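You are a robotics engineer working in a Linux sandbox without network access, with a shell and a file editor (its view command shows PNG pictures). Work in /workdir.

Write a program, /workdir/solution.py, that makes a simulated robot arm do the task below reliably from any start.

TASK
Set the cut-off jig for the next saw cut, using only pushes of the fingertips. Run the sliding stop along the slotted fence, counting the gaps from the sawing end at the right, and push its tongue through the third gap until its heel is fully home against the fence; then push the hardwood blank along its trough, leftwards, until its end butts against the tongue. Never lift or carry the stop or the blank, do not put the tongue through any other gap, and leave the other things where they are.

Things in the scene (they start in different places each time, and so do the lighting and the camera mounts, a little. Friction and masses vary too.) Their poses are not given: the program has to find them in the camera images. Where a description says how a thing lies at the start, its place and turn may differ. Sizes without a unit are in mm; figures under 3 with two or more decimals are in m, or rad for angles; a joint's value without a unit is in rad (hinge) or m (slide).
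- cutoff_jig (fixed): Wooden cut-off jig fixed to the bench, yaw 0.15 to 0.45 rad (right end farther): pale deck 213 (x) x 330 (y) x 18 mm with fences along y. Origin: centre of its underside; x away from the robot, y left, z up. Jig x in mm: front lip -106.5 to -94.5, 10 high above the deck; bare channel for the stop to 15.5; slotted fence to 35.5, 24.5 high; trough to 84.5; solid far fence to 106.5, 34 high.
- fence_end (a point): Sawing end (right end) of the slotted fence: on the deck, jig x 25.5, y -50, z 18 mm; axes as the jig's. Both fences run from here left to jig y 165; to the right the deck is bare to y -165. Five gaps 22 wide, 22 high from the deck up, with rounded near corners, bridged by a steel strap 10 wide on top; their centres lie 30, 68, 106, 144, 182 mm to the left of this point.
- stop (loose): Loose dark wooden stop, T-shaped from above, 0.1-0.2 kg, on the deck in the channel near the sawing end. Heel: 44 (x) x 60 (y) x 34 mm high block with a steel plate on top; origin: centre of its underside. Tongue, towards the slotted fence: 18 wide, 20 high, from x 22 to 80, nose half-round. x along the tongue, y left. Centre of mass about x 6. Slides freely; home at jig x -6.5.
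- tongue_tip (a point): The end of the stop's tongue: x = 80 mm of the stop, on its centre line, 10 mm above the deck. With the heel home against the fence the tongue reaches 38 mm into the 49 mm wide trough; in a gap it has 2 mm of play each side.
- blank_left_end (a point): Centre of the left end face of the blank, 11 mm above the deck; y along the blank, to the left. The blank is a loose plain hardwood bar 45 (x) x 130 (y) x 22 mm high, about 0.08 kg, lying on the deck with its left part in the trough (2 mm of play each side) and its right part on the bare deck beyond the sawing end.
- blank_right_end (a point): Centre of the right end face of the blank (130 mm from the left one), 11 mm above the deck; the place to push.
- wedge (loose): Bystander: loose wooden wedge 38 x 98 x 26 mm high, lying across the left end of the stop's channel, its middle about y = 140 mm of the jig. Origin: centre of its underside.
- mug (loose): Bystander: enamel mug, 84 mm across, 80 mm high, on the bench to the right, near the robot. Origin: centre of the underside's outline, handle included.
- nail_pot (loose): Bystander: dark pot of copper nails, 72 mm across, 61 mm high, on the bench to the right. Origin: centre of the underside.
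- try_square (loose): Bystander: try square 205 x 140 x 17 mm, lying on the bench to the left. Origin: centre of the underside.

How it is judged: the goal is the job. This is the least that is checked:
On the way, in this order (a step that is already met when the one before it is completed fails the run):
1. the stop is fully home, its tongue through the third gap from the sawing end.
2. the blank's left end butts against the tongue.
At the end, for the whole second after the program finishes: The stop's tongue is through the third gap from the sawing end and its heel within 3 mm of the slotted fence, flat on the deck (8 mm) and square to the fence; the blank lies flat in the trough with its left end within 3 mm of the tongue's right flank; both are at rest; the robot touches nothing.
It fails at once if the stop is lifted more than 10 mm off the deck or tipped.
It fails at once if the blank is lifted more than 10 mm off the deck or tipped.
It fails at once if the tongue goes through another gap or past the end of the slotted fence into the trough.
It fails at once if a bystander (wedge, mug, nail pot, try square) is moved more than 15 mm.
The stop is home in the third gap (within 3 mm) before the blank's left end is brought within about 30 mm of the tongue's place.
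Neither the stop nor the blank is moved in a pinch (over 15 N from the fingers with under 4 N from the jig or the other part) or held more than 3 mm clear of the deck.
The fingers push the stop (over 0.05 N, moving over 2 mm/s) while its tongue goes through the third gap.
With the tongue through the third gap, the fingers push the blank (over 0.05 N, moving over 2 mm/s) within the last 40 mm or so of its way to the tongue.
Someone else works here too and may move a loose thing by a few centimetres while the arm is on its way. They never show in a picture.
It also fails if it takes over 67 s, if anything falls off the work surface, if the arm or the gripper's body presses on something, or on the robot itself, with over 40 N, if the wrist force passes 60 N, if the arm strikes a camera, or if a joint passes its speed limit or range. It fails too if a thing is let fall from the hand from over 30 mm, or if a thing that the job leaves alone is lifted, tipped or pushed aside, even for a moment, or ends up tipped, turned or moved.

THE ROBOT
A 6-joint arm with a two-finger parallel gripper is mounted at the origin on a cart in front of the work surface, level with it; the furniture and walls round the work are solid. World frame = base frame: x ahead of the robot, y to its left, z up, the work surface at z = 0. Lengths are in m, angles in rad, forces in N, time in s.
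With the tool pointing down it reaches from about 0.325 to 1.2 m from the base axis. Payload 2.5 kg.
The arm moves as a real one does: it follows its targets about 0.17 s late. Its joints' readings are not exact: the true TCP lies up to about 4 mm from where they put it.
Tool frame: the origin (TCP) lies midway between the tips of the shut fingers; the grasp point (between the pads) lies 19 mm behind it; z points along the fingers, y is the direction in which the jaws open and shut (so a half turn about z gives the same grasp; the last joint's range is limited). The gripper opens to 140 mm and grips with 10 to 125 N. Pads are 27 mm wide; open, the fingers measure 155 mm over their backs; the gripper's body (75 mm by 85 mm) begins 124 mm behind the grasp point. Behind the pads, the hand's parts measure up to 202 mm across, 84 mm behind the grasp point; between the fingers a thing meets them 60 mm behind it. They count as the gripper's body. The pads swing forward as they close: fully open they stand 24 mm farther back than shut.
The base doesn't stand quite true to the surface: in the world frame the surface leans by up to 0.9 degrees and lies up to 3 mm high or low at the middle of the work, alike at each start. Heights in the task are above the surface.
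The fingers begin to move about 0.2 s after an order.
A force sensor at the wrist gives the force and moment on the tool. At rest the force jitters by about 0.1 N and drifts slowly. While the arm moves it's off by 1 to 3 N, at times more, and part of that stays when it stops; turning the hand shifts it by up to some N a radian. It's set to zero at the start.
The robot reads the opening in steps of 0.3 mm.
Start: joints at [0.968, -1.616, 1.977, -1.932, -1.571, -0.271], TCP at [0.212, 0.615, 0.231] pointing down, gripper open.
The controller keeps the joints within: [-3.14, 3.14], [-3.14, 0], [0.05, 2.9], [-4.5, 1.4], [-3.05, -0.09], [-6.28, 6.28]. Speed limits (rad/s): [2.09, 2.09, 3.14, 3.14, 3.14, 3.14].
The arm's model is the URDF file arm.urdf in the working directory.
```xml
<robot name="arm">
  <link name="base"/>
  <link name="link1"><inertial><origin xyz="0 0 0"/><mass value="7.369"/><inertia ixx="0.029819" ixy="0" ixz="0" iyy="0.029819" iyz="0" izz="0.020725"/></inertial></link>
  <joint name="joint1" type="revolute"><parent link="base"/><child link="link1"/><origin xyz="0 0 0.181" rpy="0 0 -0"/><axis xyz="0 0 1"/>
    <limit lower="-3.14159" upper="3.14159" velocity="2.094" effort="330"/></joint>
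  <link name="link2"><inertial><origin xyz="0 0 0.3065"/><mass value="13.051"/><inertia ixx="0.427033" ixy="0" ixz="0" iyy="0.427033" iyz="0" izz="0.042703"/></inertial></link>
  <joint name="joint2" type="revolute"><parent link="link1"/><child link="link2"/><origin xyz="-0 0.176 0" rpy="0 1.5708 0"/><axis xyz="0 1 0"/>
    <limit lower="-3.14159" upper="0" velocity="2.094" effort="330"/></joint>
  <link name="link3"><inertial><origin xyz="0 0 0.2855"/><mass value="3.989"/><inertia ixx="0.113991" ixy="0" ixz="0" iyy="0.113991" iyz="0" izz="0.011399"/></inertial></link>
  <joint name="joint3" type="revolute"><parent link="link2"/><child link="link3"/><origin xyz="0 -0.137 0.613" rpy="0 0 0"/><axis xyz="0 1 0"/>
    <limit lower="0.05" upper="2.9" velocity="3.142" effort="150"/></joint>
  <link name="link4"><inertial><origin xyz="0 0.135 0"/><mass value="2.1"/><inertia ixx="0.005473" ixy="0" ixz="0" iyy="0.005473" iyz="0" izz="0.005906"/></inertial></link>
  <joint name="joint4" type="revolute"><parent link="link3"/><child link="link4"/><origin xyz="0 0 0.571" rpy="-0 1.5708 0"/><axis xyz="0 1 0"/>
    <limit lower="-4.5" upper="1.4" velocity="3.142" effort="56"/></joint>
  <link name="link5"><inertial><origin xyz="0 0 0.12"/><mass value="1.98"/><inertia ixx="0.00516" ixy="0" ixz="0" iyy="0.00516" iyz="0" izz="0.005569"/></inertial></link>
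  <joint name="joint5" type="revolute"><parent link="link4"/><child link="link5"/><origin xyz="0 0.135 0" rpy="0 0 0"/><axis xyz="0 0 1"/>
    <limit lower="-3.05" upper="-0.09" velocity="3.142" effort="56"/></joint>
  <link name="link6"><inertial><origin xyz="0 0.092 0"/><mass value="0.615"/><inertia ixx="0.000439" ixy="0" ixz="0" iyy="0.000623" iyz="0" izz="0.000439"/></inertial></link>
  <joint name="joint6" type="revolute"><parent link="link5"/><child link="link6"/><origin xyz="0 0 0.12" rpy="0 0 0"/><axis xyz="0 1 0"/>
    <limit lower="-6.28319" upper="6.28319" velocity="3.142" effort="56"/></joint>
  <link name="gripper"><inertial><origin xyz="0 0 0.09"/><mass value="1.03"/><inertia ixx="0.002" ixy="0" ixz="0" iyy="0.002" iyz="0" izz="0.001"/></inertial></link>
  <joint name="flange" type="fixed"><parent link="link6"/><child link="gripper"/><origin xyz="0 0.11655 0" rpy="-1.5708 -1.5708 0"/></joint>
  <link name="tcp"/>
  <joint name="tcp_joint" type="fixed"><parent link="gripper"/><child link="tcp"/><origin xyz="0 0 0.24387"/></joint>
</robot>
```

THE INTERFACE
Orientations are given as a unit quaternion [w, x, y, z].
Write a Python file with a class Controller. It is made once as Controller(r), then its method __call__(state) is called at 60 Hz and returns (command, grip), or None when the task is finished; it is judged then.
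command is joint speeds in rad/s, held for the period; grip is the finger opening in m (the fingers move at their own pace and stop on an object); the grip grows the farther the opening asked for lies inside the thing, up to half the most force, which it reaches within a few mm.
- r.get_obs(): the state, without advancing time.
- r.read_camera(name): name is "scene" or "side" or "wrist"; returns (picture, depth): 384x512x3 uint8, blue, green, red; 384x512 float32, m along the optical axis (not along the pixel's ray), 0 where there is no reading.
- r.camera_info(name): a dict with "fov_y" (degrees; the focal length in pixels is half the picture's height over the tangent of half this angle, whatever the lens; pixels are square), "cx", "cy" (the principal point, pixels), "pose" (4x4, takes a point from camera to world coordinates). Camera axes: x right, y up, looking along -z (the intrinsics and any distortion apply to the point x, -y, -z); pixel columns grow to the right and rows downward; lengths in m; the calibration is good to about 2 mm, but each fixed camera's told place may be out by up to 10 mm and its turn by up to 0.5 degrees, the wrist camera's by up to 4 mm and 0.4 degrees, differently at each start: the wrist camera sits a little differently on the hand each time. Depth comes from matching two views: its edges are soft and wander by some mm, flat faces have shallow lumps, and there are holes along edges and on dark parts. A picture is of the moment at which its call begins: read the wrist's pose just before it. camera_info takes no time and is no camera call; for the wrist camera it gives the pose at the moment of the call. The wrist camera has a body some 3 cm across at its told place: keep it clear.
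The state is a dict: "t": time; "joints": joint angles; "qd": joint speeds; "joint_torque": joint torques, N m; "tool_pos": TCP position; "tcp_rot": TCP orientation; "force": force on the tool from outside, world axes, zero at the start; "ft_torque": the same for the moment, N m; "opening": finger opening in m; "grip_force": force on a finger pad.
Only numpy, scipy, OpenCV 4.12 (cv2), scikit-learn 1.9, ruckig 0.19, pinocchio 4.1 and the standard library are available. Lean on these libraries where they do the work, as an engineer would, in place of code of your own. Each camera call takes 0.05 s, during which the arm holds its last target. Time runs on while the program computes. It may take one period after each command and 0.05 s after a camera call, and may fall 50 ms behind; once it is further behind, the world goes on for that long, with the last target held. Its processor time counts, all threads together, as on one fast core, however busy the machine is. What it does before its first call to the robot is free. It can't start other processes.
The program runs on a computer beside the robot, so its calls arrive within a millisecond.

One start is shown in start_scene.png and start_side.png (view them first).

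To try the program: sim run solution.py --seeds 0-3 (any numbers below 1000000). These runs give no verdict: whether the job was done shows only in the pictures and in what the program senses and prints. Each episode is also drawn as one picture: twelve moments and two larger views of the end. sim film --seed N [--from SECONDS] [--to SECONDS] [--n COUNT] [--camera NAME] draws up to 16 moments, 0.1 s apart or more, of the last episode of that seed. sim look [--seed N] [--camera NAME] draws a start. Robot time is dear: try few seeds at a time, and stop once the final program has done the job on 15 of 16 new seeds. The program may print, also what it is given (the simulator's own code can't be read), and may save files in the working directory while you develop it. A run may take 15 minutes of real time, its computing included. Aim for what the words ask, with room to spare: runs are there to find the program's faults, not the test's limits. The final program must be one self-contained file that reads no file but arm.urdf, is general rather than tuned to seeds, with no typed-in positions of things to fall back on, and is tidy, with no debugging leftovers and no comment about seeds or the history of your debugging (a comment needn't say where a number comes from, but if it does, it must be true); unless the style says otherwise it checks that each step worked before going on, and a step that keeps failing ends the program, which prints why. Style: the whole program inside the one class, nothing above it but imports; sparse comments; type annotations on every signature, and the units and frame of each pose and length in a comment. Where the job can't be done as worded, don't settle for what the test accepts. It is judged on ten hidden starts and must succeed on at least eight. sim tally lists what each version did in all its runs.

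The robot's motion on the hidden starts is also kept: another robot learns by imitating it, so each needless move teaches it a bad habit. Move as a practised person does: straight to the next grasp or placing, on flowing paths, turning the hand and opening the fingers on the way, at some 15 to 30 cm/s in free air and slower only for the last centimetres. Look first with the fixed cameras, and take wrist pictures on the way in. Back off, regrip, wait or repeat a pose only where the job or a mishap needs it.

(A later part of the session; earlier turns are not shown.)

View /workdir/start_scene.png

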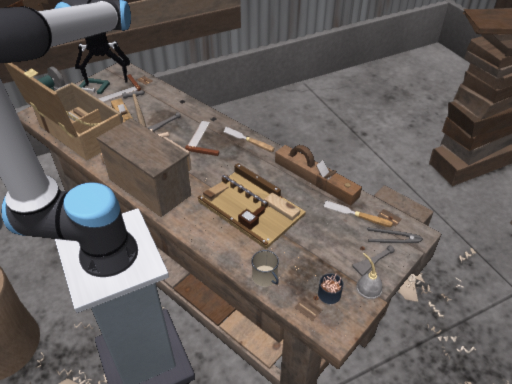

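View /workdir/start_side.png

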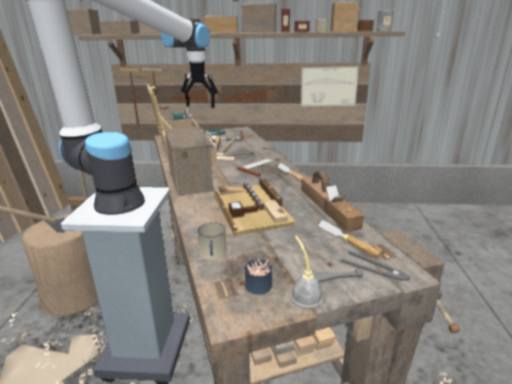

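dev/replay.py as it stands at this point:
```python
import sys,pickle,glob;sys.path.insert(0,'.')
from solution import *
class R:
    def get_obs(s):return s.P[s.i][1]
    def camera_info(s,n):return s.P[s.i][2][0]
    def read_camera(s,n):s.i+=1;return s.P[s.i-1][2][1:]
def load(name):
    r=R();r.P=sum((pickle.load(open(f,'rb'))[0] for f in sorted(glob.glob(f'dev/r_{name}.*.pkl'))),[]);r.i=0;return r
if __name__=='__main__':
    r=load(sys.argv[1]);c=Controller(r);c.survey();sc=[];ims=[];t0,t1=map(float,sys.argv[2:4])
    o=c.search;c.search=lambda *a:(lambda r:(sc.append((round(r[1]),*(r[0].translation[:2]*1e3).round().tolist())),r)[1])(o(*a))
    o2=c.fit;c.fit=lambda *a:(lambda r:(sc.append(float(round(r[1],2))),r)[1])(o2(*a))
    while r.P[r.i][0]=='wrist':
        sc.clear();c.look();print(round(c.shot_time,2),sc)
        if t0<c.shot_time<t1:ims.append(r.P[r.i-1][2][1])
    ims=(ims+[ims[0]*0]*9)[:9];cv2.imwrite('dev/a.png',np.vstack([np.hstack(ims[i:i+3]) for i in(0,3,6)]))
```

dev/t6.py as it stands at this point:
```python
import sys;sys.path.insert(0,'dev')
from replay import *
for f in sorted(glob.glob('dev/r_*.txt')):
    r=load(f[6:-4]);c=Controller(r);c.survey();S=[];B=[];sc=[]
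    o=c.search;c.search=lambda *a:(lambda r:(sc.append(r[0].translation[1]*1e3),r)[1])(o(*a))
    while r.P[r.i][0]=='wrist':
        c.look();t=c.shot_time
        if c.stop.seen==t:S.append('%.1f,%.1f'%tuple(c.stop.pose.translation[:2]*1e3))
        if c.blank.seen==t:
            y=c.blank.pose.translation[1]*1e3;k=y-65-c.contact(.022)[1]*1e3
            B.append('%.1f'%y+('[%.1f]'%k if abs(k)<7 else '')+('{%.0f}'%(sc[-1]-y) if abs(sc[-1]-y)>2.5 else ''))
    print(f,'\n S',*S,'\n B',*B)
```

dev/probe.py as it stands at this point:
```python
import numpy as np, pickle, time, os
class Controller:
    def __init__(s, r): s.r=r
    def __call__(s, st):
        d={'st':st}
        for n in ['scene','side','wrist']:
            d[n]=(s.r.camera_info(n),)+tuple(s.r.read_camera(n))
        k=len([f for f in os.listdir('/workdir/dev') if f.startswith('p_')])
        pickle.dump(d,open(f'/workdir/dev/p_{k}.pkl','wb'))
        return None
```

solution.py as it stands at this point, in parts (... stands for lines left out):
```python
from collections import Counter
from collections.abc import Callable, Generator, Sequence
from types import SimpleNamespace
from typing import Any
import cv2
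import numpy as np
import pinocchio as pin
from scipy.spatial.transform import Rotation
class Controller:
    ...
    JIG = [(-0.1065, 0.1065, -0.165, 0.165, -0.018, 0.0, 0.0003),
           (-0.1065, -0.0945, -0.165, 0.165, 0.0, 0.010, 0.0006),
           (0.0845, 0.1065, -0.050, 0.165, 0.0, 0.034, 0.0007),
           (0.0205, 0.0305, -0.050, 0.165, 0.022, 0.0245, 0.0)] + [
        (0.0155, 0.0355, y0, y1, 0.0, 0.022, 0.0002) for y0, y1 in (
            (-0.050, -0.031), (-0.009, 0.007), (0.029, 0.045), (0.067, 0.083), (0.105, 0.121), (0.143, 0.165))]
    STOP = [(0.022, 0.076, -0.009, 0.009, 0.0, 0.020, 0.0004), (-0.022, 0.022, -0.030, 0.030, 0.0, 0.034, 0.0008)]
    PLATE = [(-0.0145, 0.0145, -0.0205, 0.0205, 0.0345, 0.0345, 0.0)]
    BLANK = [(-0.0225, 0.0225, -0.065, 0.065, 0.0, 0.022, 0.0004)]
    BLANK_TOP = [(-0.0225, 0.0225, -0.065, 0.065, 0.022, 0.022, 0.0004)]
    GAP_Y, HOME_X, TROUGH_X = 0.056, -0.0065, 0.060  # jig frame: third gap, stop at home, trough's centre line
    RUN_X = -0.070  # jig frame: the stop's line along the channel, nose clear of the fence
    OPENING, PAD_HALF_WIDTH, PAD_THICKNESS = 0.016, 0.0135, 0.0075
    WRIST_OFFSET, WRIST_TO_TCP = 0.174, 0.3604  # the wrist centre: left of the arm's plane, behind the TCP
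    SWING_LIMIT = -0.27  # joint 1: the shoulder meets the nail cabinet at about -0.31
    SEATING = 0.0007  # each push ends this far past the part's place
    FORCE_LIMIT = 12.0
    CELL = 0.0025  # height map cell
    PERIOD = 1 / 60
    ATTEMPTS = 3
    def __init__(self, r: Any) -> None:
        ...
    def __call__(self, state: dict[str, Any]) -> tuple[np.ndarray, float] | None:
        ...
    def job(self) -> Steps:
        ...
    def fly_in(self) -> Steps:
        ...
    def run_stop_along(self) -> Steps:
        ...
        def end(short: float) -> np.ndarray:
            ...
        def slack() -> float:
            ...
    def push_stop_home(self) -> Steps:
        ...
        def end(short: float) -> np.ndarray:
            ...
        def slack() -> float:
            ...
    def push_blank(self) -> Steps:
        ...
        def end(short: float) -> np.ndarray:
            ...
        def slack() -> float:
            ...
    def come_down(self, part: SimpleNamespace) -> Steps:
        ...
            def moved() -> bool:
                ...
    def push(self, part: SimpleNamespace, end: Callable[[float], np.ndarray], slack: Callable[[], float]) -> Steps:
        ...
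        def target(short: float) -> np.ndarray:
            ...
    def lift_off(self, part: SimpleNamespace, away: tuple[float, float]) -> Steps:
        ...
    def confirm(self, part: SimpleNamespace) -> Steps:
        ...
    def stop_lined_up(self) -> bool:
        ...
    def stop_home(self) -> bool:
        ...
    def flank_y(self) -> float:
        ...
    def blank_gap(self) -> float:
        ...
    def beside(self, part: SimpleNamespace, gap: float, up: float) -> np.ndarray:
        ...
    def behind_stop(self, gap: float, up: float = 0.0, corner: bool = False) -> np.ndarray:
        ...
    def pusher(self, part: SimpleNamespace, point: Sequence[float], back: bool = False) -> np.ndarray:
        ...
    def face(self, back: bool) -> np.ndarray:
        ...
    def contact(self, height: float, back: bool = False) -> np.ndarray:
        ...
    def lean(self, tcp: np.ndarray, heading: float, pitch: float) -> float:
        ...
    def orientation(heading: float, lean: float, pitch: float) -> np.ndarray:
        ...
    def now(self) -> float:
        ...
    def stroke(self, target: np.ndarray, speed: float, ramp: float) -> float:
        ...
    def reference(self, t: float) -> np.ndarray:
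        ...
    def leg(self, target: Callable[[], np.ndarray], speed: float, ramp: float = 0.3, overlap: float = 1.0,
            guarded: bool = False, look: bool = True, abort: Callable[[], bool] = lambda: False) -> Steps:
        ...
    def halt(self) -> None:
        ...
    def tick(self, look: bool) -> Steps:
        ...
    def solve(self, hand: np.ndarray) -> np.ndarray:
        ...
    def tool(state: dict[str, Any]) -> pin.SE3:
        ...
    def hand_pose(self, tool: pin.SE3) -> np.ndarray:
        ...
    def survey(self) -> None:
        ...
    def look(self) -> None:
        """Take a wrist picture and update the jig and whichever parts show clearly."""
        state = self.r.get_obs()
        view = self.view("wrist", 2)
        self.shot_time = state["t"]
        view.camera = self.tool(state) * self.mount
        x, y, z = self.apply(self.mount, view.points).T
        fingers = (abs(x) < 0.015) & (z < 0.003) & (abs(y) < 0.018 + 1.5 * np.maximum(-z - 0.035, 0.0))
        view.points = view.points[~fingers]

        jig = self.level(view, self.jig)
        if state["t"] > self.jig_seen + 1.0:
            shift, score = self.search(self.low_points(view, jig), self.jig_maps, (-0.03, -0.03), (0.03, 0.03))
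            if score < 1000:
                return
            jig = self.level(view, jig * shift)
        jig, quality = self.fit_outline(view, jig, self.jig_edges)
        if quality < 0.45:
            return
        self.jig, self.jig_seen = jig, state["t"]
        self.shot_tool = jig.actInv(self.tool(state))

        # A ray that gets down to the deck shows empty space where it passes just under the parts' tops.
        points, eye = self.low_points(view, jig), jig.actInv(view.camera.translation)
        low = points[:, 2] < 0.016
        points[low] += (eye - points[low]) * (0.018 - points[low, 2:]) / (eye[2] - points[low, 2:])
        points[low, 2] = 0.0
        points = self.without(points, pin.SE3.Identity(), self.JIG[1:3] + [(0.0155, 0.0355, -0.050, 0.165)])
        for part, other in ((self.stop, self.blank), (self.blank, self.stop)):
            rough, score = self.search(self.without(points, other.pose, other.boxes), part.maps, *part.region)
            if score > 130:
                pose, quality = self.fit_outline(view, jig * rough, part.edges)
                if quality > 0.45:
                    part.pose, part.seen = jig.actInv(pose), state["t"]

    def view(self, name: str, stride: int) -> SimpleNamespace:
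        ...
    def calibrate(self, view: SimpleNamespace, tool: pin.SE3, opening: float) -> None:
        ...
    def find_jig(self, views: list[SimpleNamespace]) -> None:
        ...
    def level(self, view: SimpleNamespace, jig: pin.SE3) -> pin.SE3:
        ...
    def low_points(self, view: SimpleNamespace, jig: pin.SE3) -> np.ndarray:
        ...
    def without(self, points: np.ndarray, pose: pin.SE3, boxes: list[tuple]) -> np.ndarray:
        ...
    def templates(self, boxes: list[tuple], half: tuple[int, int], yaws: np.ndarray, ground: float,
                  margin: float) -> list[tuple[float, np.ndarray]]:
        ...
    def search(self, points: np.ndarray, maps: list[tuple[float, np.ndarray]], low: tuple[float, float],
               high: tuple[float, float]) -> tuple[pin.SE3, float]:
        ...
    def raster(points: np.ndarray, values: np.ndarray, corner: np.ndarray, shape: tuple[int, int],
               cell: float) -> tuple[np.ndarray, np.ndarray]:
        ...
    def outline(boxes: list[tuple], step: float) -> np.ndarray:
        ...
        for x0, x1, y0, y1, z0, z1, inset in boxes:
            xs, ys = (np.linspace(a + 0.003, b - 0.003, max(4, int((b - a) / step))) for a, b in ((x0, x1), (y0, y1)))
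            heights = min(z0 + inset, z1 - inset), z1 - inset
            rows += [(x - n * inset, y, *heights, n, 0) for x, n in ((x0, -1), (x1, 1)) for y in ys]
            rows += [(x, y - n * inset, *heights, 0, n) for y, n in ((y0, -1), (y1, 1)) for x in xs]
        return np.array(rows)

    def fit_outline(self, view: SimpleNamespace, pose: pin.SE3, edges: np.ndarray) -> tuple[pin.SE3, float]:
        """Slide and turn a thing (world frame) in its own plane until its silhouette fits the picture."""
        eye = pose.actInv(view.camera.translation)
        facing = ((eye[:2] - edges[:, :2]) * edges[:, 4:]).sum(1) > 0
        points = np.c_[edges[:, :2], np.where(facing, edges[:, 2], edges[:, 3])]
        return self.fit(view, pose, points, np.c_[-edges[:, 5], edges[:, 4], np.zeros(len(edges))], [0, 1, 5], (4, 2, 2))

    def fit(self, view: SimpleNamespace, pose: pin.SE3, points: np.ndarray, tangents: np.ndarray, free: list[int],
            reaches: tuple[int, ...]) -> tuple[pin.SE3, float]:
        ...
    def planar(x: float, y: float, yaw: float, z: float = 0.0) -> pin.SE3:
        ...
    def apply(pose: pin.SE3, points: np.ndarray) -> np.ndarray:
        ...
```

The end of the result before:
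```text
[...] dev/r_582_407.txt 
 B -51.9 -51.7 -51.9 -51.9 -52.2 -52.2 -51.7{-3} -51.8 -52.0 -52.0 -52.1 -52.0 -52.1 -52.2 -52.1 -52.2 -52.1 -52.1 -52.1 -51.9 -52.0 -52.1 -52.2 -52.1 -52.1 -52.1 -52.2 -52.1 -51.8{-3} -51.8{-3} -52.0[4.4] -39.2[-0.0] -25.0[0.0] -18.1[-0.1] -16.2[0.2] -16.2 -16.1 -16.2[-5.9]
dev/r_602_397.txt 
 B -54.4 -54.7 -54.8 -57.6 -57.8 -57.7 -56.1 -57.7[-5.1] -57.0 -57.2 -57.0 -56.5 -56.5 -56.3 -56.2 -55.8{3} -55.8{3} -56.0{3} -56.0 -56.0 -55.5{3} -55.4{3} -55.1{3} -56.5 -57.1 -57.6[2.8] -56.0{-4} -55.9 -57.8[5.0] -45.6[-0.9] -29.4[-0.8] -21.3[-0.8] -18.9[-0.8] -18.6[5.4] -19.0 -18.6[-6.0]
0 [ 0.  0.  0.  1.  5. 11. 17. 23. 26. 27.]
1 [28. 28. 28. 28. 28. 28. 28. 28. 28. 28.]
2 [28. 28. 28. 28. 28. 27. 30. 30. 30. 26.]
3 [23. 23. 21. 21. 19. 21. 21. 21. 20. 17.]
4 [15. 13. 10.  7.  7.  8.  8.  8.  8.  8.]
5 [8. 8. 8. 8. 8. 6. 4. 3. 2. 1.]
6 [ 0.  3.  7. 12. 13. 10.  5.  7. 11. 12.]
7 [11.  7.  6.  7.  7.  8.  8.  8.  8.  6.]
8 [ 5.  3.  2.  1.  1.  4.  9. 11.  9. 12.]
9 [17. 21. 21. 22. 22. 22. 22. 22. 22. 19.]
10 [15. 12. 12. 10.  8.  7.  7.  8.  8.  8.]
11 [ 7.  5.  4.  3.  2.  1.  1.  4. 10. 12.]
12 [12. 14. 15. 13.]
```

```bash
cd /workdir; cat > dev/t8.py <<'E'
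import sys;sys.path.insert(0,'dev')
from replay import *
for f in sorted(glob.glob('dev/r_*.txt')):
  for free in([0,1,5],[0,1,2,5]):
    r=load(f[6:-4]);c=Controller(r);c.survey();S=[];B=[];K=[];Z=[];Q=[]
    o=c.fit
    def fit(v,pose,p,t,fr,re):
        j=len(p)==len(c.jig_edges);a=o(v,pose,p,t,free if j else fr,re)
        if j:Z.append(pose.actInv(a[0]).translation[2]*1e3);Q.append(a[1])
        return a
    c.fit=fit
    while r.P[r.i][0]=='wrist':
        c.look();t=c.shot_time
        if c.stop.seen==t and c.stop.pose.translation[0]>-.008:S.append(c.flank_y()*1e3)
        if c.blank.seen==t:
            y=c.blank.pose.translation[1]*1e3;k=y-65-c.contact(.022)[1]*1e3
            if t<9.8 and t>3.2:B.append(y)
            elif abs(k)<2:K.append(k)
    print(f[6:-4],len(free),'blank sd %.2f ptp %.1f | flank %.1f..%.1f | slack %.2f | dz %.2f q %.2f gap %.1f'%(np.std(B),np.ptp(B),min(S),max(S),np.median(K),np.median(Z),np.mean(Q),c.blank_gap()*1e3))
E
OMP_NUM_THREADS=1 python3 dev/t8.py
```

```text
502_437 3 blank sd 0.15 ptp 0.6 | flank 47.3..48.3 | slack -0.11 | dz -0.00 q 0.86 gap -0.5
502_437 4 blank sd 0.09 ptp 0.4 | flank 47.5..48.2 | slack -0.04 | dz -0.40 q 0.87 gap -0.4
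507_437 3 blank sd 0.12 ptp 0.5 | flank 45.6..48.9 | slack 0.22 | dz 0.00 q 0.86 gap -0.6
507_437 4 blank sd 0.11 ptp 0.4 | flank 48.1..49.0 | slack -0.02 | dz 0.93 q 0.86 gap -0.7
507_452 3 blank sd 0.07 ptp 0.3 | flank 47.4..48.8 | slack -0.03 | dz 0.00 q 0.86 gap -0.1
507_452 4 blank sd 0.06 ptp 0.2 | flank 47.6..48.7 | slack 0.02 | dz -0.19 q 0.86 gap -0.0
517_507 3 blank sd 0.40 ptp 2.1 | flank 45.8..47.7 | slack -0.31 | dz -0.00 q 0.82 gap -1.2
517_507 4 blank sd 0.42 ptp 2.1 | flank 46.2..47.8 | slack -0.12 | dz -0.69 q 0.87 gap -1.2
522_472 3 blank sd 0.25 ptp 1.2 | flank 47.4..48.4 | slack 0.47 | dz 0.00 q 0.87 gap 0.1
522_472 4 blank sd 1.33 ptp 6.2 | flank 47.2..48.2 | slack 0.37 | dz 0.56 q 0.87 gap 0.1
567_557 3 blank sd 0.25 ptp 1.1 | flank 47.8..48.6 | slack -0.40 | dz -0.00 q 0.86 gap -0.1
567_557 4 blank sd 0.11 ptp 0.4 | flank 48.0..48.4 | slack -0.18 | dz -0.60 q 0.88 gap 0.0
582_407 3 blank sd 0.12 ptp 0.5 | flank 48.1..48.6 | slack 0.00 | dz 0.00 q 0.87 gap -0.3
582_407 4 blank sd 0.14 ptp 0.5 | flank 48.0..48.6 | slack -0.08 | dz 0.23 q 0.87 gap -0.4
602_397 3 blank sd 0.91 ptp 3.1 | flank 44.9..49.0 | slack -0.81 | dz -0.00 q 0.71 gap -0.9
602_397 4 blank sd 0.09 ptp 0.3 | flank 46.4..48.1 | slack -0.14 | dz -1.74 q 0.88 gap -0.6
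```

```bash
cd /workdir; python3 - <<'E'
s=open('solution.py').read()
old=s[s.index("        jig = self.level(view, self.jig)\n        if state"):s.index("        self.jig, self.jig_seen = jig")]
s=s.replace(old,'''        deck = self.level(view, self.jig)
        if state["t"] > self.jig_seen + 1.0:
            shift, score = self.search(self.low_points(view, deck), self.jig_maps, (-0.03, -0.03), (0.03, 0.03))
            if score < 1000:
                return
            deck = self.level(view, deck * shift)
        jig, quality = self.fit_outline(view, deck, self.jig_edges, [0, 1, 2, 5])
        if quality < 0.45:
            return
''')
s=s.replace('''        low = points[:, 2] < 0.016
''','''        points[:, 2] -= jig.actInv(deck).translation[2]  # the depth's own error
        low = points[:, 2] < 0.016
''')
s=s.replace("self.fit_outline(view, jig * rough, part.edges)","self.fit_outline(view, jig * rough, part.edges, [0, 1, 5])")
s=s.replace('''    def fit_outline(self, view: SimpleNamespace, pose: pin.SE3, edges: np.ndarray) -> tuple[pin.SE3, float]:
        """Slide and turn a thing (world frame) in its own plane until its silhouette fits the picture."""''','''    def fit_outline(self, view: SimpleNamespace, pose: pin.SE3, edges: np.ndarray,
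                    free: list[int]) -> tuple[pin.SE3, float]:
        """Fit a thing's silhouette: the foot of the faces turned to the camera, the top of the others."""''')
s=s.replace("np.zeros(len(edges))], [0, 1, 5], (4, 2, 2))","np.zeros(len(edges))], free, (4, 2, 2))")
open('solution.py','w').write(s)
E
OMP_NUM_THREADS=1 python3 dev/t6.py | grep -v '^ S' | cut -c1-260
cat > dev/fake.txt <<'E'

Rec2 = Controller
class Controller(Rec2):
    def survey(s):
        super().survey(); s.lie = {'stop': True, 'blank': True}
        for p in (s.stop, s.blank): p.pose = s.planar(0, .03, 0) * p.pose
    def look(s):
        super().look()
        for p in (s.stop, s.blank):
            if s.lie[p.name] and p.seen == s.shot_time:
                fake = s.planar(0, .03, 0) * p.pose
                d = np.linalg.norm(s.shot_tool.translation - fake.act(np.array(p.edge)))
                if d < 0.055 and (p is s.stop or s.stop_home()): s.lie[p.name] = False; s.txt.append(f'leg TRUTH {p.name} {d}')
                else: p.pose = fake
E
rm dev/r_*; cat solution.py dev/wrap.txt dev/fake.txt > dev/rec.py; sim run dev/rec.py --seeds 15-16 | grep -v drawn; for f in dev/r_*.txt; do grep -A9 TRUTH $f | cut -c1-140; echo; done
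```

```text
dev/r_502_437.txt 
 B -52.7{3} -52.6 -52.8{3} -53.0 -53.0 -53.0 -53.0 -53.0 -52.9 -53.0 -53.0{3} -53.0{3} -53.0{3} -53.0{3} -53.0{3} -53.0{3} -52.9{3} -52.7{3} -53.0{3} -53.0{3} -53.1{3} -52.9{3} -53.1{3} -52.9 -52.9 -52.9 -52.8 -53.0[4.3] -41.0[-0.1] -26.1[-0.0] -18.9[-0.1] -16
dev/r_507_437.txt 
 B -89.5 -89.6 -89.3 -89.5 -89.7 -89.5 -89.4 -89.5 -89.5 -89.5 -89.5 -89.5 -89.4 -89.6 -89.4 -89.3 -89.4 -89.3 -89.5 -89.5 -89.7 -89.9 -89.5 -89.4{-3} -89.5{-3} -89.7[4.5] -77.3[-0.0] -59.4[-0.0] -41.4[-0.1] -26.1[-0.0] -18.9[-0.0] -16.0[0.1] -15.9[6.2] -16.1 
dev/r_507_452.txt 
 B -69.3 -69.1 -69.3 -69.3 -69.3 -69.4 -69.4 -69.3 -69.4 -69.4 -69.4 -69.3 -69.4 -69.4 -69.4 -69.2 -69.3 -69.2 -69.3 -69.4 -69.4 -69.4 -69.3 -69.4 -69.2{-3} -69.3[7.0] -58.6[0.1] -40.4[0.0] -26.6[-0.2] -19.5[-0.2] -16.5[0.0] -16.6[5.6] -16.4 -16.5
dev/r_517_507.txt 
 B -67.4{5} -66.8{4} -66.8 -66.6 -66.9 -66.8 -66.9 -66.7 -66.8 -67.0 -67.1 -67.1 -67.0 -67.0 -66.7 -66.9 -67.1 -65.5{3} -66.5 -67.6{3} -67.3[-0.1] -66.5 -66.4 -67.2[3.2] -53.6[-0.2] -36.4[-0.1] -24.9[-0.2] -18.9[-0.1] -17.3[-0.1] -17.1[5.3] -16.5[1.3] -16.6
dev/r_522_472.txt 
 B -75.4{3} -75.5{3} -75.5{3} -75.7 -75.5 -75.5 -75.6 -75.4 -75.5 -75.5 -75.3 -75.5 -75.4 -75.4{3} -75.3{3} -75.3{3} -75.3{3} -75.5{3} -69.6{-3} -75.6 -74.7 -75.3 -75.1 -72.2[0.5] -55.6[0.5] -38.8[0.5] -24.8[0.3] -18.5[0.0] -17.1[0.0] -17.0[5.2] -17.0[5.1] -17
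dev/r_567_557.txt 
 B -50.6{3} -50.6 -50.6 -50.6 -50.7 -50.5 -50.6 -50.6 -50.7 -50.7 -50.8 -50.8 -50.7 -50.7{3} -50.7{3} -50.7{3} -50.9{3} -50.6{3} -50.7 -50.8 -50.8 -50.8 -50.5 -50.6[3.5] -37.6[-0.1] -25.4[-0.3] -18.9[-0.2] -16.7[-0.2] -16.7[4.5] -16.7[-2.0] -16.7
dev/r_582_407.txt 
 B -51.7 -51.8 -51.8 -52.0 -52.2 -52.2 -51.7{-3} -51.8 -52.0 -52.0 -52.1 -52.0 -52.1 -52.1 -52.1 -52.1 -52.0 -52.0 -52.0 -51.7 -52.0 -52.0 -52.0 -52.1 -52.1 -52.1 -52.2 -52.1 -51.7{-3} -51.6{-3} -52.1[4.3] -39.2[-0.1] -25.0[-0.0] -18.1[-0.2] -16.1[0.2] -16.0 -
dev/r_602_397.txt 
 B -56.0{4} -56.3{4} -56.5{4} -56.5 -56.5{4} -56.5 -56.3 -56.5[-4.2] -56.6 -56.5 -56.6 -56.4 -56.5{4} -56.5{4} -56.5{4} -56.4{4} -56.4{4} -56.4{4} -56.3{4} -56.3{4} -56.3{4} -56.3{4} -56.5{4} -56.5 -56.6 -56.5[3.6] -56.3 -56.3 -56.7[5.8] -44.5[-0.2] -28.2[-0.1
seed 15: stopped at 4.65 s: the force at the wrist passed 60 N (4.65 s)
  peaks (forces smoothed over 0.04 s; joint_speed as a share of its limit): {'wrist_N': 61.18, 'joint_speed': 0.22}
seed 16: stopped at 4.03 s: the arm or the gripper's body pressed on something with over 40 N (arm wrist1 on nail_cabinet_c0) (4.03 s)
  peaks (forces smoothed over 0.04 s; joint_speed as a share of its limit): {'wrist_N': 13.4, 'joint_speed': 0.6}
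2 run

grep: dev/r_*.txt: No such file or directory
```

```bash
cd /workdir; ls -t pics | head -3; sim run dev/probe.py --seeds 16 >/dev/null; python3 - <<'E'
exec(open('dev/t.py').read().split('for k in')[0])
c=Controller(R(pickle.load(open('dev/p_12.pkl','rb'))));c.survey();print(c.jig,pin.rpy.matrixToRpy(c.jig.rotation),c.stop.pose.translation,c.blank.pose.translation)
E
sim film --seed 15 --from 3.4 --to 4.65 --n 8 --camera wrist; cp pics/$(ls -t pics | grep 'film.*_16' | head -1) dev/a.png
```

View /workdir/dev/a.png

```text
film_33_16.png
film_33_15.png
film_31_14.png
  R =
 0.974794 -0.223106         0
 0.223106  0.974794         0
        0         0         1
  p =  0.4575 -0.1275   0.018
 [ 0.    -0.     0.225] [-0.07  -0.058  0.   ] [ 0.06  -0.052  0.   ]
picture: /workdir/pics/part_1_15.png
```

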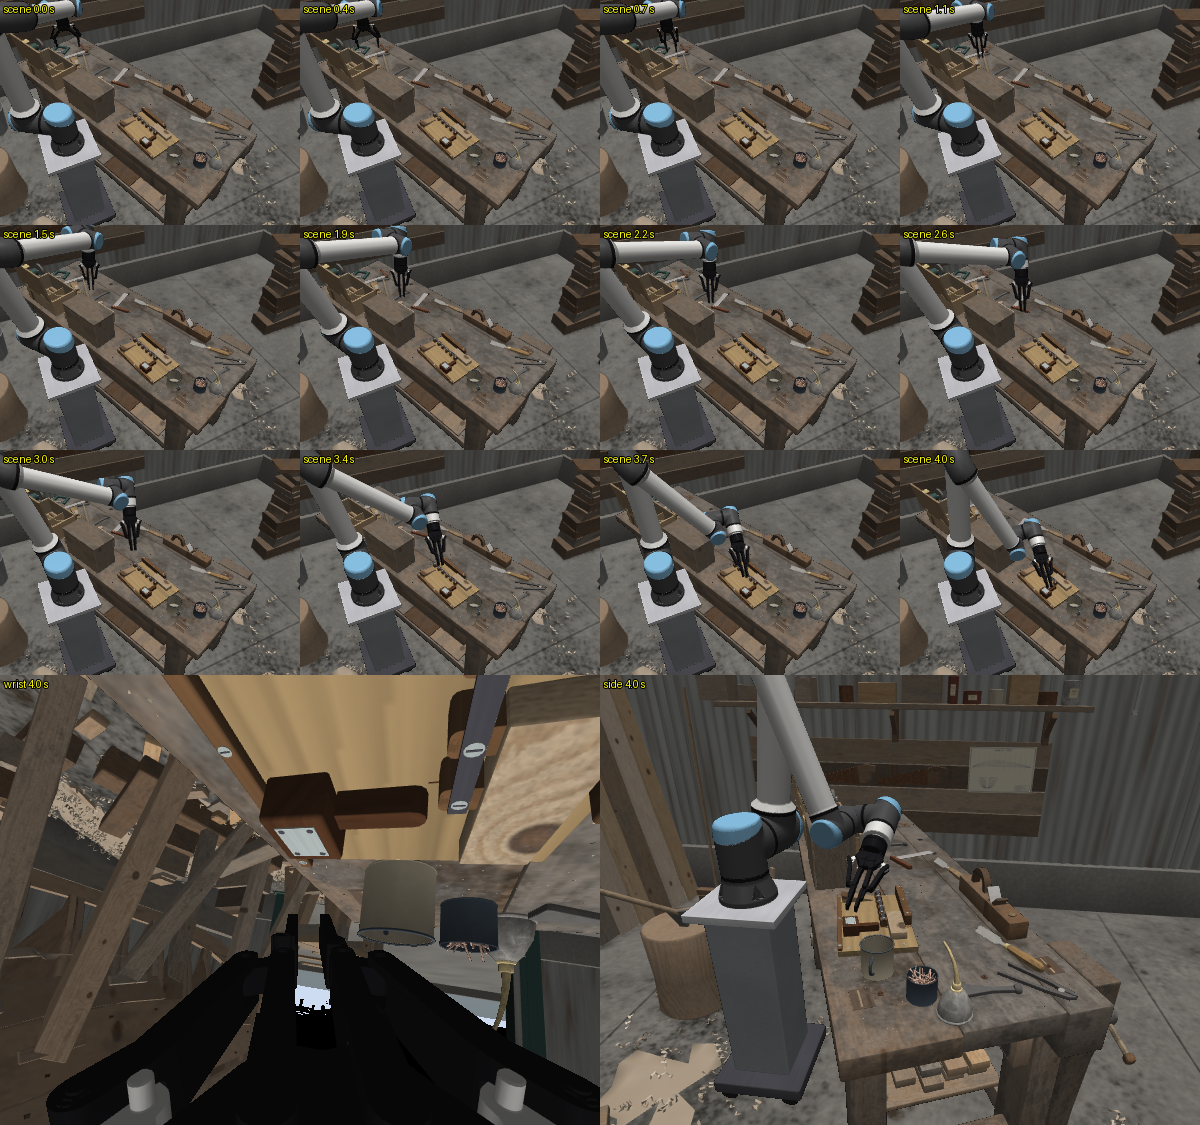

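```bash
cd /workdir; cat solution.py > dev/probe4.py; cat >> dev/probe4.py <<'E'

Base = Controller
class Controller(Base):
    def job(s):
        s.survey(); print('J', *s.jig.translation[:2].round(3), round(pin.rpy.matrixToRpy(s.jig.rotation)[2], 2), round(s.stop.pose.translation[1], 3), round(s.blank.pose.translation[1], 3)); return; yield
E
sim run dev/probe4.py --seeds 17-66 | awk '/^seed.*ran/{s=$2} /^ *J /{print s,$2,$3,$4,$5,$6} /Gave/{print s,$0}' | tr -d : > dev/starts.txt; python3 - <<'E'
import numpy as np
D=np.loadtxt('/workdir/dev/starts.txt');np.set_printoptions(suppress=True,precision=3,linewidth=150)
k,x,y,w,s,b=D.T
f=lambda px,py:(.174-(.267*(x+px*np.cos(w)-py*np.sin(w))+.964*(y+px*np.sin(w)+py*np.cos(w))))/.36
O=np.c_[D,x*np.cos(.35)+y*np.sin(.35),-x*np.sin(.35)+y*np.cos(.35),f(-.066,s-.055),f(.06,b-.095)]
print(O[np.argsort(O[:,8])])
E
```

```text
[[18.     0.528  0.083  0.15   0.023 -0.076  0.524 -0.103  0.025  0.235]
 [53.     0.532  0.113  0.38  -0.022 -0.04   0.538 -0.076  0.067 -0.016]
 [39.     0.568  0.073  0.22  -0.013 -0.055  0.559 -0.126  0.12   0.156]
 [55.     0.512  0.088  0.22  -0.016 -0.064  0.511 -0.093  0.128  0.179]
 [23.     0.582  0.062  0.15  -0.016 -0.052  0.568 -0.141  0.141  0.191]
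 [47.     0.538  0.088  0.15  -0.037 -0.076  0.536 -0.102  0.157  0.214]
 [61.     0.578  0.057  0.3   -0.013 -0.04   0.563 -0.145  0.16   0.128]
 [41.     0.542  0.078  0.38  -0.04  -0.049  0.536 -0.113  0.194  0.09 ]
 [19.     0.542  0.062  0.15  -0.028 -0.043  0.53  -0.128  0.201  0.197]
 [36.     0.552  0.062  0.22  -0.043 -0.085  0.54  -0.131  0.234  0.271]
 [63.     0.548  0.052  0.26  -0.052 -0.04   0.533 -0.139  0.287  0.177]
 [34.     0.558  0.008  0.3   -0.022 -0.034  0.527 -0.184  0.327  0.26 ]
 [58.     0.538  0.037  0.19  -0.055 -0.046  0.518 -0.15   0.341  0.262]
 [20.     0.592  0.012  0.26  -0.049 -0.058  0.56  -0.192  0.354  0.295]
 [28.     0.568 -0.008  0.15  -0.043 -0.055  0.531 -0.202  0.407  0.396]
 [52.     0.518 -0.027  0.15  -0.01  -0.049  0.477 -0.203  0.411  0.469]
 [50.     0.498 -0.008  0.41  -0.031 -0.07   0.465 -0.178  0.437  0.387]
 [21.     0.568 -0.052  0.15  -0.01  -0.055  0.516 -0.244  0.441  0.514]
 [66.     0.542 -0.042  0.3   -0.016 -0.04   0.495 -0.225  0.459  0.42 ]
 [40.     0.518 -0.042  0.15  -0.016 -0.064  0.472 -0.217  0.467  0.547]
 [25.     0.582 -0.037  0.19  -0.049 -0.067  0.534 -0.234  0.491  0.48 ]
 [46.     0.558 -0.027  0.3   -0.061 -0.055  0.515 -0.217  0.512  0.403]
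 [26.     0.568 -0.068  0.34  -0.028 -0.076  0.51  -0.259  0.538  0.538]
 [64.     0.572 -0.047  0.22  -0.055 -0.082  0.521 -0.24   0.541  0.54 ]
 [48.     0.532 -0.078  0.3   -0.019 -0.076  0.473 -0.256  0.57   0.608]
 [51.     0.508 -0.047  0.19  -0.052 -0.061  0.461 -0.218  0.58   0.547]
 [62.     0.522 -0.087  0.22  -0.013 -0.079  0.461 -0.261  0.582  0.677]
 [60.     0.473 -0.062  0.41  -0.025 -0.073  0.423 -0.22   0.587  0.557]
 [59.     0.478 -0.047  0.22  -0.046 -0.034  0.433 -0.208  0.589  0.492]
 [30.     0.502 -0.087  0.3   -0.013 -0.055  0.442 -0.254  0.602  0.605]
 [45.     0.538 -0.092  0.38  -0.019 -0.046  0.474 -0.271  0.605  0.542]
 [31.     0.538 -0.057  0.26  -0.061 -0.076  0.486 -0.238  0.608  0.563]
 [24.     0.568 -0.097  0.3   -0.028 -0.04   0.5   -0.286  0.615  0.548]
 [27.     0.562 -0.102  0.22  -0.028 -0.043  0.493 -0.289  0.629  0.599]
 [56.     0.542 -0.078  0.34  -0.049 -0.061  0.482 -0.259  0.632  0.55 ]
 [42.     0.558 -0.122  0.34  -0.01  -0.061  0.482 -0.306  0.649  0.656]
 [33.     0.492 -0.078  0.19  -0.046 -0.067  0.435 -0.242  0.66   0.657]
 [32.     0.558 -0.132  0.22  -0.01  -0.07   0.479 -0.315  0.669  0.749]
 [38.     0.452 -0.062  0.3   -0.055 -0.064  0.403 -0.213  0.67   0.596]
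 [54.     0.572 -0.118  0.26  -0.037 -0.043  0.497 -0.307  0.688  0.622]
 [65.     0.558 -0.122  0.19  -0.031 -0.082  0.482 -0.306  0.692  0.763]
 [29.     0.578 -0.107  0.19  -0.058 -0.07   0.506 -0.299  0.704  0.678]
 [17.     0.478 -0.097  0.22  -0.04  -0.088  0.416 -0.255  0.708  0.759]
 [44.     0.552 -0.157  0.41  -0.013 -0.058  0.465 -0.337  0.757  0.72 ]
 [37.     0.532 -0.128  0.3   -0.043 -0.076  0.456 -0.303  0.76   0.741]
 [43.     0.562 -0.128  0.34  -0.055 -0.067  0.484 -0.313  0.765  0.683]
 [49.     0.558 -0.122  0.3   -0.064 -0.079  0.482 -0.306  0.774  0.713]
 [22.     0.518 -0.167  0.34  -0.013 -0.064  0.429 -0.334  0.806  0.813]
 [57.     0.512 -0.132  0.22  -0.055 -0.07   0.436 -0.3    0.813  0.783]
 [35.     0.542 -0.148  0.41  -0.049 -0.031  0.458 -0.325  0.818  0.645]]
```

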